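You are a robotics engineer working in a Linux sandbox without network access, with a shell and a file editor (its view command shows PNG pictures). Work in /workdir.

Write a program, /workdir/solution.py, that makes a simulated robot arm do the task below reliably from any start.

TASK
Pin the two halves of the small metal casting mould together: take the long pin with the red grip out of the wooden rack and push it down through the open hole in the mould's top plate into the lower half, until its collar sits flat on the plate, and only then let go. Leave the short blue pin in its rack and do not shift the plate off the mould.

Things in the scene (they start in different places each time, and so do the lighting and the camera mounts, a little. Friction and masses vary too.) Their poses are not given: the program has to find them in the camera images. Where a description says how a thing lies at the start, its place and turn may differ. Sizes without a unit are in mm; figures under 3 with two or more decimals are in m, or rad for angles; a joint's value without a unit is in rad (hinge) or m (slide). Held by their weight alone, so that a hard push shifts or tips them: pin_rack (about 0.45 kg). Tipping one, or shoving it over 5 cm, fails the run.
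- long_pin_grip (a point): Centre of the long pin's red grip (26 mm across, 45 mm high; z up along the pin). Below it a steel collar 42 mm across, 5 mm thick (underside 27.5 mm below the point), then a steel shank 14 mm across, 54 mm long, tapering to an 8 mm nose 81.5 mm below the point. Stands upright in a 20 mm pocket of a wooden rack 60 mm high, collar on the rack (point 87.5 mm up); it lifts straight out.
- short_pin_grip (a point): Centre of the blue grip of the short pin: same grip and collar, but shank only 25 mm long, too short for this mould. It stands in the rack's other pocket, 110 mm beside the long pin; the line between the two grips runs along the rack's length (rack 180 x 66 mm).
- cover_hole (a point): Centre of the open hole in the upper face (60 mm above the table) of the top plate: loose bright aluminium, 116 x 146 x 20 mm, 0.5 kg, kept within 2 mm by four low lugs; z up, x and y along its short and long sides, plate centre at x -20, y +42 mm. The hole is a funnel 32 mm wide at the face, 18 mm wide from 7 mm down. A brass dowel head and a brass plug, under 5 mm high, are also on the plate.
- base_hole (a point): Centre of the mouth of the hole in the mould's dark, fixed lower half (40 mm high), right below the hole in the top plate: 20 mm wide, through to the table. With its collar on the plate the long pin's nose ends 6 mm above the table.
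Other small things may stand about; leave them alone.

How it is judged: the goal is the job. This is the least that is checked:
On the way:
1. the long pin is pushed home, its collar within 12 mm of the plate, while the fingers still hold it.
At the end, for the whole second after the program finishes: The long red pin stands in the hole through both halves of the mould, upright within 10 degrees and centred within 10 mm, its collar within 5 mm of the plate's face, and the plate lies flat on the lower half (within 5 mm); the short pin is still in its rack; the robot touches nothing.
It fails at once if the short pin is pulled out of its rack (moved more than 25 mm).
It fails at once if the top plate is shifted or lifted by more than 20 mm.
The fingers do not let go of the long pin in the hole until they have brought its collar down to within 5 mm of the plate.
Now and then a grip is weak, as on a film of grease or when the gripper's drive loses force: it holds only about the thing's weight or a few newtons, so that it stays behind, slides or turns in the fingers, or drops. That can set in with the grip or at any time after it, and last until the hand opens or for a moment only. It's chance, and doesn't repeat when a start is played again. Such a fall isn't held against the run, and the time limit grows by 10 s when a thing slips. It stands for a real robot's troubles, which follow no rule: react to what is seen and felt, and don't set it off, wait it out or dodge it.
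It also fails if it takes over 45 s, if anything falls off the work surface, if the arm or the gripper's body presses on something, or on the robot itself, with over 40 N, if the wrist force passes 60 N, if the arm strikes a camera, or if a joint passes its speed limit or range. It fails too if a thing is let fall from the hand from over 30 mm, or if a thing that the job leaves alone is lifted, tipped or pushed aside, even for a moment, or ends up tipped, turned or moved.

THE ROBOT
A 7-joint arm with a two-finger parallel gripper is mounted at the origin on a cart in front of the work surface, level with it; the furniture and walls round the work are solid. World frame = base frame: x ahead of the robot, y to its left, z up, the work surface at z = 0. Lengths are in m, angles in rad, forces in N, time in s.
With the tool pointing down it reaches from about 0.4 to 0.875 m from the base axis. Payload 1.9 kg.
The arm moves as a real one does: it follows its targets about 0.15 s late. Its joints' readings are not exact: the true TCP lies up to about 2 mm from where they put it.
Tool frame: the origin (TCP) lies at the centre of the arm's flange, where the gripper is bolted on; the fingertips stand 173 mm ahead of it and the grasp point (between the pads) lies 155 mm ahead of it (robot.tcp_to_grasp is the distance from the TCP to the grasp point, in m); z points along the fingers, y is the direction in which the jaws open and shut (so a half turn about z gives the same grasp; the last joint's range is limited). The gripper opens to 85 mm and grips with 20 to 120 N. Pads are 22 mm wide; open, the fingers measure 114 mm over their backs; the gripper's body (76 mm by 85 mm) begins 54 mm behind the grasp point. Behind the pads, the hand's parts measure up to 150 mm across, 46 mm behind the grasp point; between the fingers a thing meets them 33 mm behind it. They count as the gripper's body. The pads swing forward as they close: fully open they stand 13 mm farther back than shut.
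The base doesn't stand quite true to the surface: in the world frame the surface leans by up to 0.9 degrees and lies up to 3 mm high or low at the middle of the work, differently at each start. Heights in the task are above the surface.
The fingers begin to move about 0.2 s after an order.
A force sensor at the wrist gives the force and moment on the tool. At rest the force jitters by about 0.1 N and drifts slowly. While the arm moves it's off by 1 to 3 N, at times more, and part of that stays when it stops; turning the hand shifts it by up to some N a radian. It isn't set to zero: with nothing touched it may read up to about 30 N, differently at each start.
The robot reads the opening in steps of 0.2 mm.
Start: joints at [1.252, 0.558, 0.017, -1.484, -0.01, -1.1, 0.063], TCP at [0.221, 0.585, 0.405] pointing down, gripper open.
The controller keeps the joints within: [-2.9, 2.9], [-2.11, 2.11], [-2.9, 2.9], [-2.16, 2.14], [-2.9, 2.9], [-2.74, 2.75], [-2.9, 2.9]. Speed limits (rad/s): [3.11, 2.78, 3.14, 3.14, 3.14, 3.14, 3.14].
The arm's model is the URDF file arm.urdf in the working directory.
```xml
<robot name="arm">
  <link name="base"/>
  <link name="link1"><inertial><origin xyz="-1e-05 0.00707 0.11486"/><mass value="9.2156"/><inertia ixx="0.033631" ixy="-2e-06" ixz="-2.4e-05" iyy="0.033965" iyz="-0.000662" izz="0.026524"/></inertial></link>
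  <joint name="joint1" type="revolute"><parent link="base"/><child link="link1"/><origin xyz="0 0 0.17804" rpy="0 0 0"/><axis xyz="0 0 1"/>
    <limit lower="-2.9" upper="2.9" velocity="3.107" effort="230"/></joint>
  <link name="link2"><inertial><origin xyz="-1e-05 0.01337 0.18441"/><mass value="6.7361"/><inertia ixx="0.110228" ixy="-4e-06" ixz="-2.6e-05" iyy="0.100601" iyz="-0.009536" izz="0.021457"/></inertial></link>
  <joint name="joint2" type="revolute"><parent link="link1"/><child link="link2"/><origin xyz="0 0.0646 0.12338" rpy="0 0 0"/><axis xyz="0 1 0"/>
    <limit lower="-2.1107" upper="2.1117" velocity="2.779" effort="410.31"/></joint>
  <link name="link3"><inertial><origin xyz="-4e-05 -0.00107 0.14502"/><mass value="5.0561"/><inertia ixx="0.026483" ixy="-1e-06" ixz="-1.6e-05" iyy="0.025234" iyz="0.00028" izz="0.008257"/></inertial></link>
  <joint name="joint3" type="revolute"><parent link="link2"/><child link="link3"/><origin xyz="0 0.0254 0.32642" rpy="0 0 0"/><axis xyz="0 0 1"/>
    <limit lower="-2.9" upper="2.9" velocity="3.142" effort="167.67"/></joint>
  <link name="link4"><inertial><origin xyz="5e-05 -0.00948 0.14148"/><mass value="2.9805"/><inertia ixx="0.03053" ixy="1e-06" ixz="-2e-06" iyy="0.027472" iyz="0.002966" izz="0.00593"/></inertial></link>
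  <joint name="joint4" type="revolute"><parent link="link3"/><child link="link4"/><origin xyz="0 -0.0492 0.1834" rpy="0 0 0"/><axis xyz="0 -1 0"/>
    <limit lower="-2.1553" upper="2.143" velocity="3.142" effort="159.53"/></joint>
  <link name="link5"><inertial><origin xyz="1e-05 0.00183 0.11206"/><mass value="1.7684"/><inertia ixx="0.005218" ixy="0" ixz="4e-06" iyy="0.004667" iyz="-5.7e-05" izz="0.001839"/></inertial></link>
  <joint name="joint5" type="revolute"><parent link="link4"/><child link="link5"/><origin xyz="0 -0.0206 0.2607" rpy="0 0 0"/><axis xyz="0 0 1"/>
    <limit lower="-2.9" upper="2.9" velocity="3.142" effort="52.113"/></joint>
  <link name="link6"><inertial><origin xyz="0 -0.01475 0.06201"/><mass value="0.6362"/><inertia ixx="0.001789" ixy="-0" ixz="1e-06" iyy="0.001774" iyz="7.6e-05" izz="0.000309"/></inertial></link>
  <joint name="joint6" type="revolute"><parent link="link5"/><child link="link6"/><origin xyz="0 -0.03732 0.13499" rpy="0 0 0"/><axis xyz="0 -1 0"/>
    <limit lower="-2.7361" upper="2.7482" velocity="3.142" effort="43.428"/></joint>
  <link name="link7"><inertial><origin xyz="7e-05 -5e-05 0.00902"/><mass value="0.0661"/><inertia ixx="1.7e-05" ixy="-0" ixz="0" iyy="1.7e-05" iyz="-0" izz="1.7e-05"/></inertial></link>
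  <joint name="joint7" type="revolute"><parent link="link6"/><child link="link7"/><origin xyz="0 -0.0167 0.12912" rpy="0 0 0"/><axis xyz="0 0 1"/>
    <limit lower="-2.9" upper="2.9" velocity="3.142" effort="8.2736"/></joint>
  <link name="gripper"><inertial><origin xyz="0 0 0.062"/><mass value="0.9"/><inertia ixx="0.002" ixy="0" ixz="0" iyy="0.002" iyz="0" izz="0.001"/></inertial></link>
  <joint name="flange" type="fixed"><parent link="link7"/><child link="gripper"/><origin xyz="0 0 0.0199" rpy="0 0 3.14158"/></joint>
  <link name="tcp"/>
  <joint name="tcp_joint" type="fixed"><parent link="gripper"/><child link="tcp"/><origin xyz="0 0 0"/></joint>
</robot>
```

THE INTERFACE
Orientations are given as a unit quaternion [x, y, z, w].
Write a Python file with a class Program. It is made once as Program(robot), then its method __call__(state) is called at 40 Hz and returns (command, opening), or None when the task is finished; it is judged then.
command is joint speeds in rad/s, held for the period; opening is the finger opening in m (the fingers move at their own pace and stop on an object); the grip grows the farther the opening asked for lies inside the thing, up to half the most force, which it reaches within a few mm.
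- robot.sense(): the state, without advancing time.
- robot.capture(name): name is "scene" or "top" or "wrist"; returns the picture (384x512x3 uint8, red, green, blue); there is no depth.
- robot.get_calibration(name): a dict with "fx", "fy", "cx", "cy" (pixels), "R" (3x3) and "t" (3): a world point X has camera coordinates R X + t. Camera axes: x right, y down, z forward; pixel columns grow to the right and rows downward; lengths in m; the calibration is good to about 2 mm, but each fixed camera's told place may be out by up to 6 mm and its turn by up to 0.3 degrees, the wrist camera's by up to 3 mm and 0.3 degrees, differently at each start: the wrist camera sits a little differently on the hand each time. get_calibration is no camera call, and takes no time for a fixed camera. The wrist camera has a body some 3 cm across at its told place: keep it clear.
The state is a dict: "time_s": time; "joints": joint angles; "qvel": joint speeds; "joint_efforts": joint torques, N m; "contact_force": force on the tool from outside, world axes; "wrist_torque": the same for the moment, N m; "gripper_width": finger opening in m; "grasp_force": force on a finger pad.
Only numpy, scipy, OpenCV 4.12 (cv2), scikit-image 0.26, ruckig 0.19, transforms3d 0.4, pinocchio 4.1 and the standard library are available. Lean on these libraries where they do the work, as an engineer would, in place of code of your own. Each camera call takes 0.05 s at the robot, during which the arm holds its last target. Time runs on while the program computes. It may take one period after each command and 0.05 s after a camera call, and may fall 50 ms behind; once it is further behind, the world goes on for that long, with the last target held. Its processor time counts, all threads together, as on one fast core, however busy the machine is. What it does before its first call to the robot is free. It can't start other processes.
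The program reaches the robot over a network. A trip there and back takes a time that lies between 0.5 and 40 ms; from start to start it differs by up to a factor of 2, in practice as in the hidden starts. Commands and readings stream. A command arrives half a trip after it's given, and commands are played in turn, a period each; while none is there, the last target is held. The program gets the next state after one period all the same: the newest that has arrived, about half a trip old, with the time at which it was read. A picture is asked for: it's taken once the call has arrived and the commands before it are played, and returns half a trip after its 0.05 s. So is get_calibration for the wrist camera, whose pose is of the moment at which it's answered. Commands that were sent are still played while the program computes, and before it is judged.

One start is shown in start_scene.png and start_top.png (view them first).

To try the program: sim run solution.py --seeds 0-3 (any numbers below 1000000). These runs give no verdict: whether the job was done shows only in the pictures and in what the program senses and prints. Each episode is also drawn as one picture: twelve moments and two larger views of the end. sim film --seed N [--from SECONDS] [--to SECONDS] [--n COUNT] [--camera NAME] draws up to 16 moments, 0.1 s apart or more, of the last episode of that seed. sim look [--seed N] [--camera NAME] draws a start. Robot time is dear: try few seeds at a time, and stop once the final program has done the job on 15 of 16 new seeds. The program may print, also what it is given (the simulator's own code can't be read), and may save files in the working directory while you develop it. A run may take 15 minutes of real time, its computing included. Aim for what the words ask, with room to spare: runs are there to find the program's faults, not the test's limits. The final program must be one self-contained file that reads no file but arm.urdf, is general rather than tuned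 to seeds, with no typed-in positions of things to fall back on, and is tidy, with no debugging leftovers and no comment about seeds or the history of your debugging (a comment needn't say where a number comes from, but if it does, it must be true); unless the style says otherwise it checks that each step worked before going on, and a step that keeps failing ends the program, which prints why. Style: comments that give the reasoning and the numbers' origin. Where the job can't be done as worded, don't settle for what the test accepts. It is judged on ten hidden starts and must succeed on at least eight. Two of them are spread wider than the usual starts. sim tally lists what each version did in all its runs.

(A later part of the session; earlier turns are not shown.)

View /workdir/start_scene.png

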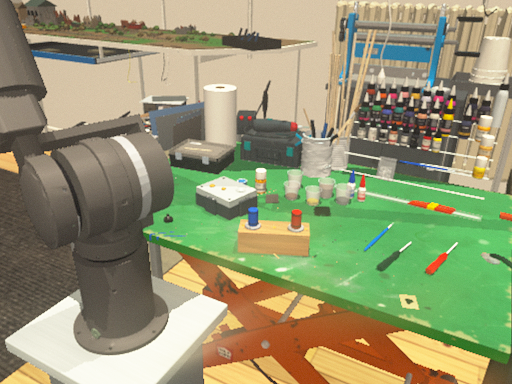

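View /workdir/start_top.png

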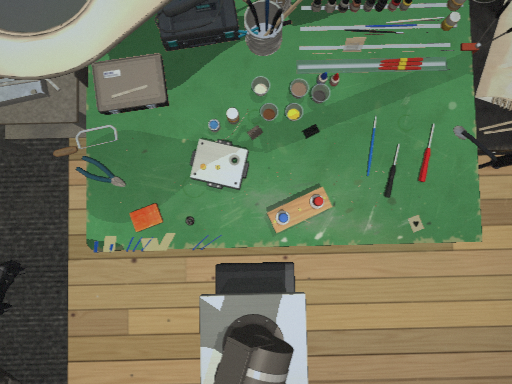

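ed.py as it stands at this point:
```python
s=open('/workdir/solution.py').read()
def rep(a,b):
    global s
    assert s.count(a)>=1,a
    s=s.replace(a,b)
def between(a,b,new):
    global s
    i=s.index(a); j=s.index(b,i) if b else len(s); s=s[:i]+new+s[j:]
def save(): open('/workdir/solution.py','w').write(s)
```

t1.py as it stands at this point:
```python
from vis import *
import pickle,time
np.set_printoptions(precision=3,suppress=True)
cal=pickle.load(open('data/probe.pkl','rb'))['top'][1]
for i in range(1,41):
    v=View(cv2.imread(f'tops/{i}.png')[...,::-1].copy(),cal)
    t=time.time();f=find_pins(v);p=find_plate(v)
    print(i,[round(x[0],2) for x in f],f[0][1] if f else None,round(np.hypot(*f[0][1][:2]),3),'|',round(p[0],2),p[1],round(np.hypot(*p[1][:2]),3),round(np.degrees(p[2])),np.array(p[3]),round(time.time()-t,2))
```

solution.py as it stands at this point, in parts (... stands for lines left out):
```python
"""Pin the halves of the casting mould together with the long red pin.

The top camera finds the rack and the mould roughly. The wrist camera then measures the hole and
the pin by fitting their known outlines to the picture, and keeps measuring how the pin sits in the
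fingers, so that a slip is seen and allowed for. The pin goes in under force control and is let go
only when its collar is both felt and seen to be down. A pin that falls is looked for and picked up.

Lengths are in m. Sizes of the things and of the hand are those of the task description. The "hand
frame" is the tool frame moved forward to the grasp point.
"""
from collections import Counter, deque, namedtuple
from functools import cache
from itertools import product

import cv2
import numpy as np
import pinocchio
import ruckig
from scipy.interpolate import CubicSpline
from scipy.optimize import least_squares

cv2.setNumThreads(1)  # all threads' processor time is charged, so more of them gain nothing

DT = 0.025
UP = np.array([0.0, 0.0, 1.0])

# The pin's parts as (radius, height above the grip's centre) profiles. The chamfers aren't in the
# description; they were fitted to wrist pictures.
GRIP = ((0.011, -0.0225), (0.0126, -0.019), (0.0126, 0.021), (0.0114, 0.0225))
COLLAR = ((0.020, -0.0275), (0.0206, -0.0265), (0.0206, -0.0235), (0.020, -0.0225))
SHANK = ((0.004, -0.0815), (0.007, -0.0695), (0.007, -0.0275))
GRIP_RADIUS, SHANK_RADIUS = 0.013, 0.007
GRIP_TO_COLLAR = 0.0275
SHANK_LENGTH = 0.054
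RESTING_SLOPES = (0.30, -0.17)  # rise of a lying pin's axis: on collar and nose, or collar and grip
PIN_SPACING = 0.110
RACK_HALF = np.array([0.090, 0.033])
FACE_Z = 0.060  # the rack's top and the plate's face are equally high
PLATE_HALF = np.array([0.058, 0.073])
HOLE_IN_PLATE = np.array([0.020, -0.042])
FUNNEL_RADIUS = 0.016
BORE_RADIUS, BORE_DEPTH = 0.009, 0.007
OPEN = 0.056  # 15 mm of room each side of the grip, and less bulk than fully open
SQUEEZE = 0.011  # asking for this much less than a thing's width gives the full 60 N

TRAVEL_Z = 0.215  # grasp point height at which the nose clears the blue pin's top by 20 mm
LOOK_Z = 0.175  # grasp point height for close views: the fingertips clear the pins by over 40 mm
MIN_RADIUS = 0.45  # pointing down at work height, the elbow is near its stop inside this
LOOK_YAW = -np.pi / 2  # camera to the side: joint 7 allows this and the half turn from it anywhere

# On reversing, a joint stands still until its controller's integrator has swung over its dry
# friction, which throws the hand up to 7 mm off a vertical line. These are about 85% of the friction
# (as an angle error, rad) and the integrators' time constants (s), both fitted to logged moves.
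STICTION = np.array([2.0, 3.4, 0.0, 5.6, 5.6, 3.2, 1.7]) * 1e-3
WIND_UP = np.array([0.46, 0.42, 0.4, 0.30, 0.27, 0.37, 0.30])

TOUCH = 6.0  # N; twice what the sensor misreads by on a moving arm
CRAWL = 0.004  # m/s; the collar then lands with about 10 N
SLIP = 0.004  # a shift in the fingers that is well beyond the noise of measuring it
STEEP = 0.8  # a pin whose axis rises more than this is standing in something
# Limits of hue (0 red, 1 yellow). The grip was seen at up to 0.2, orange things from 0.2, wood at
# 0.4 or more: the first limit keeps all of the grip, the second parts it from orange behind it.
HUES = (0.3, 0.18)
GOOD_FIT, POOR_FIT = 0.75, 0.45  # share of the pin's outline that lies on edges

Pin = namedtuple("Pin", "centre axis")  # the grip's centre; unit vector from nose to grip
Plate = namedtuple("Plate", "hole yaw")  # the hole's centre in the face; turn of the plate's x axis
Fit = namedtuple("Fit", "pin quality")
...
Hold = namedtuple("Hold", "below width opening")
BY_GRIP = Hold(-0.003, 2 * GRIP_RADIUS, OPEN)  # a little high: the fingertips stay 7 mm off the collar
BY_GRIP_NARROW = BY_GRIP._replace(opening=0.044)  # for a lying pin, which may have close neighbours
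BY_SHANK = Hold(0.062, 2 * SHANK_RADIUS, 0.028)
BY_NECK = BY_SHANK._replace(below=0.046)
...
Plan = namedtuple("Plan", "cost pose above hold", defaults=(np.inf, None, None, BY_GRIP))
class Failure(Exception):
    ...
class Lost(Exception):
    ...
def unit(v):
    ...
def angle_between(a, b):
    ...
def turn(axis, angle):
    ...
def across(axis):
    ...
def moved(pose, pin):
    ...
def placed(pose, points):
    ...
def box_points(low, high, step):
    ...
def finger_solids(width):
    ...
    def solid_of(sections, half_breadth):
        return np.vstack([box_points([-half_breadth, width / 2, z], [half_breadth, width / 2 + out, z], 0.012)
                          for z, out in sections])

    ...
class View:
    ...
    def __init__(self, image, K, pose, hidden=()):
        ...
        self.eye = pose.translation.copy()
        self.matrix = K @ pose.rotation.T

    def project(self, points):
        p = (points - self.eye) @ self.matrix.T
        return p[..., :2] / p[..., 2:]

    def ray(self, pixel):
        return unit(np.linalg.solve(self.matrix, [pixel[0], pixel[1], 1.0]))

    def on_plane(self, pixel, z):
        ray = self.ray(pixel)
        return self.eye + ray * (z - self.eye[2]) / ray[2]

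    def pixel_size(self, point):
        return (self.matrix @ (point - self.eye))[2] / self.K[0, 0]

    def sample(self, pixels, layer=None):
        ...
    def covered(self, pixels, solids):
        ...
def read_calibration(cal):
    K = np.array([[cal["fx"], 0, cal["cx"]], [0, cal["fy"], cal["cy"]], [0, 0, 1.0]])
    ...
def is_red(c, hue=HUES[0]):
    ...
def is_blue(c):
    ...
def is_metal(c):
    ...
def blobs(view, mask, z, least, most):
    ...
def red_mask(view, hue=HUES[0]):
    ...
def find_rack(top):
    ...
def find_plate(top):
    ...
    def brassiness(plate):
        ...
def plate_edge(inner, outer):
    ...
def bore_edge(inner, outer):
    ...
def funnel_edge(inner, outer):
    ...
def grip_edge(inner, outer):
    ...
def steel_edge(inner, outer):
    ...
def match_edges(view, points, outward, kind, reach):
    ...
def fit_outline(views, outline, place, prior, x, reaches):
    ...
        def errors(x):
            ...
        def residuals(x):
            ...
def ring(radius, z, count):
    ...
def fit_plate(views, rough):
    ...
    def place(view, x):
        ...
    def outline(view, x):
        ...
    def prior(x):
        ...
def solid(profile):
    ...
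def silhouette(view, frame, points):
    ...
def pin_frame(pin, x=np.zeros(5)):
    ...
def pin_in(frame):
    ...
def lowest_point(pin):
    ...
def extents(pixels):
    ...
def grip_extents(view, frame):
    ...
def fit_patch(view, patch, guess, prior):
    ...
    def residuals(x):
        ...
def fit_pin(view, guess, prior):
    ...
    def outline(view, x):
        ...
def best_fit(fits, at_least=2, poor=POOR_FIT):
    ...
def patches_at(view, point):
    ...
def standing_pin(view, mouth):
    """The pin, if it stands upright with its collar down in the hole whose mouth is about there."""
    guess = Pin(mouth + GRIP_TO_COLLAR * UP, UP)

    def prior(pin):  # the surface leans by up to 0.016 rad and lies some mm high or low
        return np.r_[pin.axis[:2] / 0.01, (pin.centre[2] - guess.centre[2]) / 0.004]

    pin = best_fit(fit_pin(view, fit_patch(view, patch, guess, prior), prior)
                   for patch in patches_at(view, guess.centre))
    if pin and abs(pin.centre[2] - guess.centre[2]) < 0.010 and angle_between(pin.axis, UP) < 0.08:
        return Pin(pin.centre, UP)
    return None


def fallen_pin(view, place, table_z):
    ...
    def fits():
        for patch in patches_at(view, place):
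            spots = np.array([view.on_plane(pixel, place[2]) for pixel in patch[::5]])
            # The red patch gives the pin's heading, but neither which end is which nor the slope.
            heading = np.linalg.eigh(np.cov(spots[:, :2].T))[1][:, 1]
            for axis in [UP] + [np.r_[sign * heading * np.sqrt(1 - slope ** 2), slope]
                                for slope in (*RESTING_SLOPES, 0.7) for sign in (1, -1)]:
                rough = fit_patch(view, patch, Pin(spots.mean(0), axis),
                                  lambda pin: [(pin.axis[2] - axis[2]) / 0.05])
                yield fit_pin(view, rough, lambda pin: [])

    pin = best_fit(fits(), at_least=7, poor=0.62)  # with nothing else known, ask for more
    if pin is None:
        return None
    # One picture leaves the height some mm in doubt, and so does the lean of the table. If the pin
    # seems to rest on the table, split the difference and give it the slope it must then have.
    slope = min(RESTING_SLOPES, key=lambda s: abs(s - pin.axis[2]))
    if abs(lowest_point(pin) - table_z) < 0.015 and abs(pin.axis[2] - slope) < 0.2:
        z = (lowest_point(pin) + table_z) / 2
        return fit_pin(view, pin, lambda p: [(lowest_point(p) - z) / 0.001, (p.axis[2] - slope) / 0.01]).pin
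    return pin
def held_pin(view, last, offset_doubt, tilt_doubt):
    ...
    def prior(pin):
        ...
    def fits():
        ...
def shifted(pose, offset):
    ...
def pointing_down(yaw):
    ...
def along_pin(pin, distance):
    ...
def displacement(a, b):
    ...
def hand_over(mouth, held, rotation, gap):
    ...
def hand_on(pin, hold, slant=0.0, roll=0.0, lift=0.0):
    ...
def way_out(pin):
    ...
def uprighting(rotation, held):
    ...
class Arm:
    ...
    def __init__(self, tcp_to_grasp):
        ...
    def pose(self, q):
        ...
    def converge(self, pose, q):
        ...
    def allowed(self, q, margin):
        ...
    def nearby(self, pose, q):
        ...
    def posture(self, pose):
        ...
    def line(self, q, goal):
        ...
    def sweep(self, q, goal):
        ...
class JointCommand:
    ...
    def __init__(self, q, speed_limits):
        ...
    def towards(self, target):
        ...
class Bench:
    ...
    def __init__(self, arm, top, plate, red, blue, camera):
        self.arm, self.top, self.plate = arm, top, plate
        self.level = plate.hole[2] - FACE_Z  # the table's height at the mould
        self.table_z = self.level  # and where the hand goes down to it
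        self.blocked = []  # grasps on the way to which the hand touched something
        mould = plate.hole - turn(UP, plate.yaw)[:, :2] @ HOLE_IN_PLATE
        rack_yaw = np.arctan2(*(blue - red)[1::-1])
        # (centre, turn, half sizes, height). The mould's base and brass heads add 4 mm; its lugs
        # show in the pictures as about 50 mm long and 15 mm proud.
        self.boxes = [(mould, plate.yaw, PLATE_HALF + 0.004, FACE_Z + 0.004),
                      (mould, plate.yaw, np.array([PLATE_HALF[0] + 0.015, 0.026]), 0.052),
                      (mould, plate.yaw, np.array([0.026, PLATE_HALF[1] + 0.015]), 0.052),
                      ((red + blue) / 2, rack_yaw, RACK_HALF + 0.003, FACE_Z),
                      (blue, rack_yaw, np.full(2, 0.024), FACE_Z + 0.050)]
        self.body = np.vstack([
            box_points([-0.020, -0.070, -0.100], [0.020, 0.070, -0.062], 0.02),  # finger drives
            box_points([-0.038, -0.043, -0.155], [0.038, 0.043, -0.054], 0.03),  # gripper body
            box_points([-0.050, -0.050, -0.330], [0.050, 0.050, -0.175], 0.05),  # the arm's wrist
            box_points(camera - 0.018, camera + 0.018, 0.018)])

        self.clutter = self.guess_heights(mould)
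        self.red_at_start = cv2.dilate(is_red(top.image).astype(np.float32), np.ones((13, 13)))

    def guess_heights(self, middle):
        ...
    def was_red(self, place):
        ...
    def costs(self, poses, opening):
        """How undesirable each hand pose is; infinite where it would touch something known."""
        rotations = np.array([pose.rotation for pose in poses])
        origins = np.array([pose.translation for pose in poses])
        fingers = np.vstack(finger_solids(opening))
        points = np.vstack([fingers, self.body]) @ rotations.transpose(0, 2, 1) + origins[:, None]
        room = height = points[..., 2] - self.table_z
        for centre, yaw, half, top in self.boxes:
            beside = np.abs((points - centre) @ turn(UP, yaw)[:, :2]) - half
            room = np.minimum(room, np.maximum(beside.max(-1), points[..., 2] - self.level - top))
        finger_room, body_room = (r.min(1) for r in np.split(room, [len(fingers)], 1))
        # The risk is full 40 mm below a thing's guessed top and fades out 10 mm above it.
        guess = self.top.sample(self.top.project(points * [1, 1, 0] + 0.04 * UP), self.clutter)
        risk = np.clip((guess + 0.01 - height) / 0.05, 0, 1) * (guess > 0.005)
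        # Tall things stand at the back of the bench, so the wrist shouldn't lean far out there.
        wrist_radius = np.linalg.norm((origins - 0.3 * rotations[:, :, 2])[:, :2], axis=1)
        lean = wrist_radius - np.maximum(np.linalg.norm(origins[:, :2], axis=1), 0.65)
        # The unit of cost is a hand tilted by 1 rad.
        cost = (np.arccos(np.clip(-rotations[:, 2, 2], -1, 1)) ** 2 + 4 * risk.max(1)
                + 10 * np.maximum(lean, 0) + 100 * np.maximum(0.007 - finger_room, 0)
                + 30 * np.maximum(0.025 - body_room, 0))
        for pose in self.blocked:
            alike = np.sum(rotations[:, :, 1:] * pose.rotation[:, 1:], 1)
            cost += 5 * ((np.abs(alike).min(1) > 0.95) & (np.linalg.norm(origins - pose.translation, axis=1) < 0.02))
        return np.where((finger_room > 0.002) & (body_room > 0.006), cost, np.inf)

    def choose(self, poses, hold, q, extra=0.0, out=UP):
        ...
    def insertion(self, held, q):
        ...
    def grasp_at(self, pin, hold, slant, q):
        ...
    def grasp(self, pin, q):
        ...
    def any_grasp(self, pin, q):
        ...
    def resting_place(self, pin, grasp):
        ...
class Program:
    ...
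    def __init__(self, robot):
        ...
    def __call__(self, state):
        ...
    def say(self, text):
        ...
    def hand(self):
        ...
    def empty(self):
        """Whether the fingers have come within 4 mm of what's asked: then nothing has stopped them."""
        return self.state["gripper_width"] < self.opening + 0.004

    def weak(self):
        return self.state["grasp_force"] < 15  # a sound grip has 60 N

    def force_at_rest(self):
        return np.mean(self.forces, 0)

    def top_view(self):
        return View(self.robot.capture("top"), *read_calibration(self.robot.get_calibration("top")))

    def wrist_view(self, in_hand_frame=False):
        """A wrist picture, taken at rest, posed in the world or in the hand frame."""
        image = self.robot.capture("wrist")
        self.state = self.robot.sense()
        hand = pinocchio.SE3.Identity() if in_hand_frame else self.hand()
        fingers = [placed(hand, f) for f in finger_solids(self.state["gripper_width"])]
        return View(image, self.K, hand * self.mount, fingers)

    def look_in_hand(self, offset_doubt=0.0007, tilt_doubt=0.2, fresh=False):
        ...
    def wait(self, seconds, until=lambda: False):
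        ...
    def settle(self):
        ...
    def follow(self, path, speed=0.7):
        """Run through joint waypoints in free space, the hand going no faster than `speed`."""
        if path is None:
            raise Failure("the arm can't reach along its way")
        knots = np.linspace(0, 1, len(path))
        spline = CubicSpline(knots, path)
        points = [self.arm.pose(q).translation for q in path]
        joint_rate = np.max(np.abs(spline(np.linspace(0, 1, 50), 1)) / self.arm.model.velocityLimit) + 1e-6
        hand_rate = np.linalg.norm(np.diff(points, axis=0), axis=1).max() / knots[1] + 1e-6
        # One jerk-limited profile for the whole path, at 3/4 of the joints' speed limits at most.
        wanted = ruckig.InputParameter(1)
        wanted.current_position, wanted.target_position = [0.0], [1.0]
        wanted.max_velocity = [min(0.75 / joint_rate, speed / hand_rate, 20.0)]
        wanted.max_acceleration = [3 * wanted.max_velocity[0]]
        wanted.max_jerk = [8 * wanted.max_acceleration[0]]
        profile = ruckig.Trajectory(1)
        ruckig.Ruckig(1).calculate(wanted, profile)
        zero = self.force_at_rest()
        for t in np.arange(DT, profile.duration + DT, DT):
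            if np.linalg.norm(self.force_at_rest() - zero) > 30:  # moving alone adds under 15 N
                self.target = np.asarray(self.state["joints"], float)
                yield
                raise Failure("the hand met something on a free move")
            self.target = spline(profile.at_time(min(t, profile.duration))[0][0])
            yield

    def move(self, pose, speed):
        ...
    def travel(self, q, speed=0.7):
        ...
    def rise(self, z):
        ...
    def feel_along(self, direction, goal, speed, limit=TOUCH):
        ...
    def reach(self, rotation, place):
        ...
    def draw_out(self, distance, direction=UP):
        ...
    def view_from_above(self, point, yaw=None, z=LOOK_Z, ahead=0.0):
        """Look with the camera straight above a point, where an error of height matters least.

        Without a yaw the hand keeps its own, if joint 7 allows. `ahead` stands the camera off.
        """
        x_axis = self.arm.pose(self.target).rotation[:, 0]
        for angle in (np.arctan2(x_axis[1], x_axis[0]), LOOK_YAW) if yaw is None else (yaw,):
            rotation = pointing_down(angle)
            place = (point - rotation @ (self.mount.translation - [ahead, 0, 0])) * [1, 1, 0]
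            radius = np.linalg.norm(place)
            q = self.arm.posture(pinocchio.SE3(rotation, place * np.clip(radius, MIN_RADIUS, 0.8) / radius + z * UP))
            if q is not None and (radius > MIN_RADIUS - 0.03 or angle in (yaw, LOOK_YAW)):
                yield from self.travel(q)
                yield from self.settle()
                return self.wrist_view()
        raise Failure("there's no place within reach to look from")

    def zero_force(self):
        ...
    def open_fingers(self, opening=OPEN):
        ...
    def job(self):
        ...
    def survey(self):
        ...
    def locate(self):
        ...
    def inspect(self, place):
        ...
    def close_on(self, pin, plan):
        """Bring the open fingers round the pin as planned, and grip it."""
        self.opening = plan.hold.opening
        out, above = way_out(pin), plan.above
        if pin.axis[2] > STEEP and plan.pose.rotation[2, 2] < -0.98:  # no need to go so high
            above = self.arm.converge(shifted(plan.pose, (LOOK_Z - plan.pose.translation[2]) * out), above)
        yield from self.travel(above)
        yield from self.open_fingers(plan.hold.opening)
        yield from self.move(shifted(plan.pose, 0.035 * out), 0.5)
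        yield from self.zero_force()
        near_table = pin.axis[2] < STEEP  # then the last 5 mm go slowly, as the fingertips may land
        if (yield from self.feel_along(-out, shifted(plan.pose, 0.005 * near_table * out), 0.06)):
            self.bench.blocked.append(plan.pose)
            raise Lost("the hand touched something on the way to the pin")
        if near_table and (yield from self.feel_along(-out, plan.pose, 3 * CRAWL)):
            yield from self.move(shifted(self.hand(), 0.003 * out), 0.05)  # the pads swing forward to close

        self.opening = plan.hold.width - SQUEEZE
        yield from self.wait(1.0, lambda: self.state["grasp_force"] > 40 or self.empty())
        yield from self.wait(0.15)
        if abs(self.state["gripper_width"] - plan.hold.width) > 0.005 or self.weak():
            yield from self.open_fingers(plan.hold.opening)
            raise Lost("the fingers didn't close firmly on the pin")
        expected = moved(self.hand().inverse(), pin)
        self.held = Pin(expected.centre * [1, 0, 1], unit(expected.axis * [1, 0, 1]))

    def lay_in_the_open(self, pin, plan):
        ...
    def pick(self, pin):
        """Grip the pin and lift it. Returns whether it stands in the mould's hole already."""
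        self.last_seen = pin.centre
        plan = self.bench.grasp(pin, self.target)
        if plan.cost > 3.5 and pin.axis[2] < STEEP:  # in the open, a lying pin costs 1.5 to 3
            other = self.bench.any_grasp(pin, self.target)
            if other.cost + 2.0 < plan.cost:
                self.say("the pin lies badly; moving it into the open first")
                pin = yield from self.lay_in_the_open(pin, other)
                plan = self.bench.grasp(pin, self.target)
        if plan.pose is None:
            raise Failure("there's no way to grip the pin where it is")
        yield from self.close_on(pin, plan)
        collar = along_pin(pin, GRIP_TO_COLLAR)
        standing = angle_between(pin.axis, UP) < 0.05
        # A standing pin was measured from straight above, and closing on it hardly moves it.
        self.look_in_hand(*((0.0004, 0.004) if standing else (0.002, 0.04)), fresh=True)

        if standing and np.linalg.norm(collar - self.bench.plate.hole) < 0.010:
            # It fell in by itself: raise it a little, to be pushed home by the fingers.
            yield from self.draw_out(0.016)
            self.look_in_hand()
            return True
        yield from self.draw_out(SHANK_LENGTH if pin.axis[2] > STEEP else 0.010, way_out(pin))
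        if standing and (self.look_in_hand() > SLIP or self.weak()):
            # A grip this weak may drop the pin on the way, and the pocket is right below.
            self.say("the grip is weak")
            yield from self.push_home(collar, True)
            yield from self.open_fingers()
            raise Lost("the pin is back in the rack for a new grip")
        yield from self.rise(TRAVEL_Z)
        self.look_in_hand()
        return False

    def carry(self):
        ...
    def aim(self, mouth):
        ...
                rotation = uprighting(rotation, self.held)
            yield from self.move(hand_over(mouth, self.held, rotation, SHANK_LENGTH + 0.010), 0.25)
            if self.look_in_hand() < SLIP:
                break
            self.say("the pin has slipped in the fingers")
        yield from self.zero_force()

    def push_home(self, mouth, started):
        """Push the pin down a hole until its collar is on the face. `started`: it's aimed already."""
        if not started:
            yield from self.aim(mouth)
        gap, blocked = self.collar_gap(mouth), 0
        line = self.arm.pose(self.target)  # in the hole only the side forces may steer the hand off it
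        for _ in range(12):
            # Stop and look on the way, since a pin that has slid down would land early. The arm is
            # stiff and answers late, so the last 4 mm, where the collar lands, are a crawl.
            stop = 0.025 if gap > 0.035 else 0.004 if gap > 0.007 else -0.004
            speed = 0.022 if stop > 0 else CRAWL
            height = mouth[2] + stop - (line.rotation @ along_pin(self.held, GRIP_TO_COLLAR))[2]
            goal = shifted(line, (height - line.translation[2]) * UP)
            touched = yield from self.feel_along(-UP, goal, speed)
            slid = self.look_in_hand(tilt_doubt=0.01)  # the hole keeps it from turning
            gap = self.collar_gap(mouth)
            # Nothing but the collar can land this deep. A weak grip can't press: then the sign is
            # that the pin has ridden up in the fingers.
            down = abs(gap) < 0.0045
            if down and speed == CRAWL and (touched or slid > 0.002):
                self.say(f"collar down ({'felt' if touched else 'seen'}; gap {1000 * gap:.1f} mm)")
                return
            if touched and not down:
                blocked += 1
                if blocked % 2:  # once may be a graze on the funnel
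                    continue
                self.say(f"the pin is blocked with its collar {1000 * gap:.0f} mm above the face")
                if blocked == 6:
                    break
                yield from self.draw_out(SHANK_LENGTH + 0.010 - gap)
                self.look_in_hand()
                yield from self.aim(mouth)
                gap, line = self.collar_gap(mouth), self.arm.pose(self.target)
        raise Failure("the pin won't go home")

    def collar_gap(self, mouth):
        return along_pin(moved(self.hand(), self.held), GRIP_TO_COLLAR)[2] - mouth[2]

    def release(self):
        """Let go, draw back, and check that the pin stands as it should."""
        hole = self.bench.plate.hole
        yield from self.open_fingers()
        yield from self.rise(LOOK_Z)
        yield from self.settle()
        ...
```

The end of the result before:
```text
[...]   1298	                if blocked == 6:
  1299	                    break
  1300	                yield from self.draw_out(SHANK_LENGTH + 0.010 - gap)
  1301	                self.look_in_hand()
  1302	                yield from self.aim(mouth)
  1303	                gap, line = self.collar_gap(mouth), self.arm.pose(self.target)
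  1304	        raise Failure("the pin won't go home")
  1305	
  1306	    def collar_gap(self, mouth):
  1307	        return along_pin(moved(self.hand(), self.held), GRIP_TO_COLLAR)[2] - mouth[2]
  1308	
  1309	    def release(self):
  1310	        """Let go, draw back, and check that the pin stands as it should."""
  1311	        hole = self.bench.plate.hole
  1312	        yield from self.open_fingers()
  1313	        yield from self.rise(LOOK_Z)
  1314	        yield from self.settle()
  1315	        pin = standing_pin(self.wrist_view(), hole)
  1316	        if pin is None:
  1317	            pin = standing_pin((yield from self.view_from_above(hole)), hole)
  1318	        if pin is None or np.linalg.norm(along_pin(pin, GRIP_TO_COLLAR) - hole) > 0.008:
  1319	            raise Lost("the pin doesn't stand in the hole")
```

```bash
cd /workdir; python - <<'E'
from ed import *
between("    def push_home(self","    def collar_gap",'''    def push_home(self, mouth, started):
        """Push the pin down a hole until its collar is on the face. `started`: it's aimed already."""
        if not started:
            yield from self.aim(mouth)
        # In the hole only the side forces may steer the hand off this line.
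        line, self.give = self.arm.pose(self.target), np.zeros(3)
        gap, blocked = self.collar_gap(mouth), 0
        for _ in range(12):
            # Stop and look on the way, since a pin that has slid down would land early. The arm is
            # stiff and answers late, so the last 4 mm, where the collar lands, are a crawl.
            stop = 0.025 if gap > 0.035 else 0.004 if gap > 0.007 else -DEPTH_DOUBT
            speed = 0.022 if stop > 0 else CRAWL
            before = self.held
            height = mouth[2] + stop - (line.rotation @ along_pin(before, GRIP_TO_COLLAR))[2]
            goal = shifted(line, (height - line.translation[2]) * UP)
            touched = yield from self.feel_along(-UP, goal, speed)
            self.look_in_hand(tilt_doubt=0.01)  # the hole keeps it from turning
            gap = self.collar_gap(mouth)
            # Nothing but the collar can land this deep. A weak grip can't press: then the sign is
            # that the pin has ridden up in the fingers.
            down = abs(gap) < DEPTH_DOUBT
            ridden_up = (self.held.centre - before.centre) @ before.axis > 0.002
            if down and speed == CRAWL and (touched or ridden_up):
                self.say(f"collar down ({'felt' if touched else 'seen'}; gap {1000 * gap:.1f} mm)")
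                return
            if touched and not down:
                blocked += 1
                if blocked % 2:  # once may be a graze on the funnel
                    continue
                self.say(f"the pin is blocked with its collar {1000 * gap:.0f} mm above the face")
                if blocked == 6:
                    break
                yield from self.draw_out(SHANK_LENGTH + 0.010 - gap)
                self.look_in_hand()
                yield from self.aim(mouth)
                gap, line = self.collar_gap(mouth), self.arm.pose(self.target)
        raise Failure("the pin won't go home")

''')
rep("STEEP = 0.8","DEPTH_DOUBT = 0.006  # how far off the collar's measured height may be: 3 mm camera, 3 mm fits\nSTEEP = 0.8")
rep('''        collar = along_pin(pin, GRIP_TO_COLLAR)
        standing =''','''        standing =''')
rep('''fresh=True)

        if standing and''','''fresh=True)
        collar = along_pin(moved(self.hand(), self.held), GRIP_TO_COLLAR)

        if standing and''')
rep("np.linalg.norm(collar - self.bench.plate.hole) < 0.010","np.linalg.norm(collar - self.bench.plate.hole) < 0.012")
rep("guess.centre[2]) < 0.010 and","guess.centre[2]) < 0.014 and")
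rep("they were fitted to wrist pictures","they were matched to wrist pictures")
rep('''These are about 85% of the friction
# (as an angle error, rad) and the integrators' time constants (s), both fitted to logged moves.''','''These are the friction, taken a
# little low (as an angle error, rad), and the integrators' time constants (s), from logged moves.''')
rep('''The grip was seen at up to 0.2, orange things from 0.2, wood at
# 0.4 or more: the first limit keeps all of the grip, the second parts it from orange behind it.''','''In the pictures the grip is mostly under 0.2, orange things about
# 0.25 and wood about 0.5: the first limit keeps all of the grip, the second parts it from orange.''')
rep("[-0.020, -0.070, -0.100], [0.020, 0.070, -0.062], 0.02),  # finger drives","[-0.020, -0.075, -0.100], [0.020, 0.075, -0.062], 0.02),  # finger drives")
rep("# the arm's wrist","# wrist (estimated)")
rep('''is let go
only when its collar is both felt and seen to be down. A pin that falls is looked for and picked up.''','''is let go
only when its collar has landed at the measured depth. A pin that falls is looked for and picked up.''')
rep('''Sizes of the things and of the hand are those of the task description. The "hand
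frame" is the tool frame moved forward to the grasp point.''','''Sizes of the things and of the hand are those of the task description, unless a
comment says otherwise. The "hand frame" is the tool frame moved forward to the grasp point.''')
rep('"""A wrist picture, taken at rest, posed in the world or in the hand frame."""','"""A wrist picture, posed in the hand frame or, if the arm is at rest, in the world."""')
rep('''        return np.vstack([box_points([-half_breadth, width / 2, z], [half_breadth, width / 2 + out, z], 0.012)
                          for z, out in sections])''','''        return np.vstack([box_points([-half_breadth, width / 2, z],
                                     [half_breadth, width / 2 + out, z], 0.012) for z, out in sections])''')
rep('''        return fit_pin(view, pin, lambda p: [(lowest_point(p) - z) / 0.001, (p.axis[2] - slope) / 0.01]).pin''','''        return fit_pin(view, pin, lambda p: [(lowest_point(p) - z) / 0.001,
                                             (p.axis[2] - slope) / 0.01]).pin''')
rep('''            alike = np.sum(rotations[:, :, 1:] * pose.rotation[:, 1:], 1)
            cost += 5 * ((np.abs(alike).min(1) > 0.95) & (np.linalg.norm(origins - pose.translation, axis=1) < 0.02))''','''            alike = np.abs(np.sum(rotations * pose.rotation, 1)).min(1) > 0.95
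            cost += 5 * (alike & (np.linalg.norm(origins - pose.translation, axis=1) < 0.02))''')
rep('''            q = self.arm.posture(pinocchio.SE3(rotation, place * np.clip(radius, MIN_RADIUS, 0.8) / radius + z * UP))''','''            place *= np.clip(radius, MIN_RADIUS, 0.8) / radius
            q = self.arm.posture(pinocchio.SE3(rotation, place + z * UP))''')
rep('''            yield from self.move(shifted(self.hand(), 0.003 * out), 0.05)  # the pads swing forward to close''','''            # They have landed, and the pads swing forward as they close: make room for that.
            yield from self.move(shifted(self.hand(), 0.003 * out), 0.05)''')
rep('''        joint_rate = np.max(np.abs(spline(np.linspace(0, 1, 50), 1)) / self.arm.model.velocityLimit) + 1e-6''','''        slopes = np.abs(spline(np.linspace(0, 1, 50), 1))
        joint_rate = np.max(slopes / self.arm.model.velocityLimit) + 1e-6''')
rep('''            above = self.arm.converge(shifted(plan.pose, (LOOK_Z - plan.pose.translation[2]) * out), above)''','''            rise = LOOK_Z - plan.pose.translation[2]
            above = self.arm.converge(shifted(plan.pose, rise * out), above)''')
rep('''    def ray(self, pixel):
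        return unit(np.linalg.solve(self.matrix, [pixel[0], pixel[1], 1.0]))

    def on_plane(self, pixel, z):
        ray = self.ray(pixel)
''','''    def on_plane(self, pixel, z):
        ray = np.linalg.solve(self.matrix, [pixel[0], pixel[1], 1.0])
''')
rep("def force_at_rest","def mean_force"); rep("self.force_at_rest()","self.mean_force()")
save()
E
cat > t9.py <<'E'
import solution as S
from solution import *
import pickle,glob
np.set_printoptions(precision=2,suppress=True,linewidth=200)
V=lambda p:View(p[0],p[1],pinocchio.SE3(p[2]),p[3])
fo=S.fit_outline; R=[]
def f(*a): x,s=fo(*a); R.append([s[plate_edge],s[funnel_edge],s[bore_edge]]); return x,s
S.fit_outline=f; mm=cv2.minMaxLoc; P=[]
def g(a): r=mm(a); P.append(r[1]); return r
cv2.minMaxLoc=g; F=[];W=[]
for n in sorted(glob.glob('data/run_*')):
    log,pics,pl=pickle.load(open(n,'rb')); top=V(pics[0]); fit_plate([V(p) for p in pics[1:3]],find_plate(top))
    f=np.array([l[0]['contact_force'] for l in log if l[0]['time_s']<7]); f=np.array([f[i:i+4].mean(0) for i in range(len(f)-4)]); F.append(np.linalg.norm(f-f[0],axis=1).max())
    r,b=find_rack(top); c=top.sample(top.project(((r+b)/2*[1,1,0]+[.01,0,.06])[None,None]))[0,0]; W.append((c[1]-c[2])/(c[0]-c[2]))
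print('plate support min',np.min(R,0),'median',np.median(R,0)); print('free force',max(F),'wood',np.percentile(W,[0,50,100]))
cal=pickle.load(open('data/probe.pkl','rb'))['top'][1]; sc=[]
for i in range(1,101):
    P.clear(); find_plate(View(cv2.imread(f'tops/{i}.png')[...,::-1].copy(),*read_calibration(cal))); sc.append(max(P))
print(np.percentile(sc,[0,5,50,100]))
E
python t9.py; awk 'length>108' solution.py; python -m pyflakes solution.py 2>&1 | head
```

```text
plate support min [0.9  0.53 0.54] median [1.   0.97 1.  ]
free force 6.348858555674438 wood [0.51 0.61 0.92]
[0.33 0.35 0.49 0.72]
```

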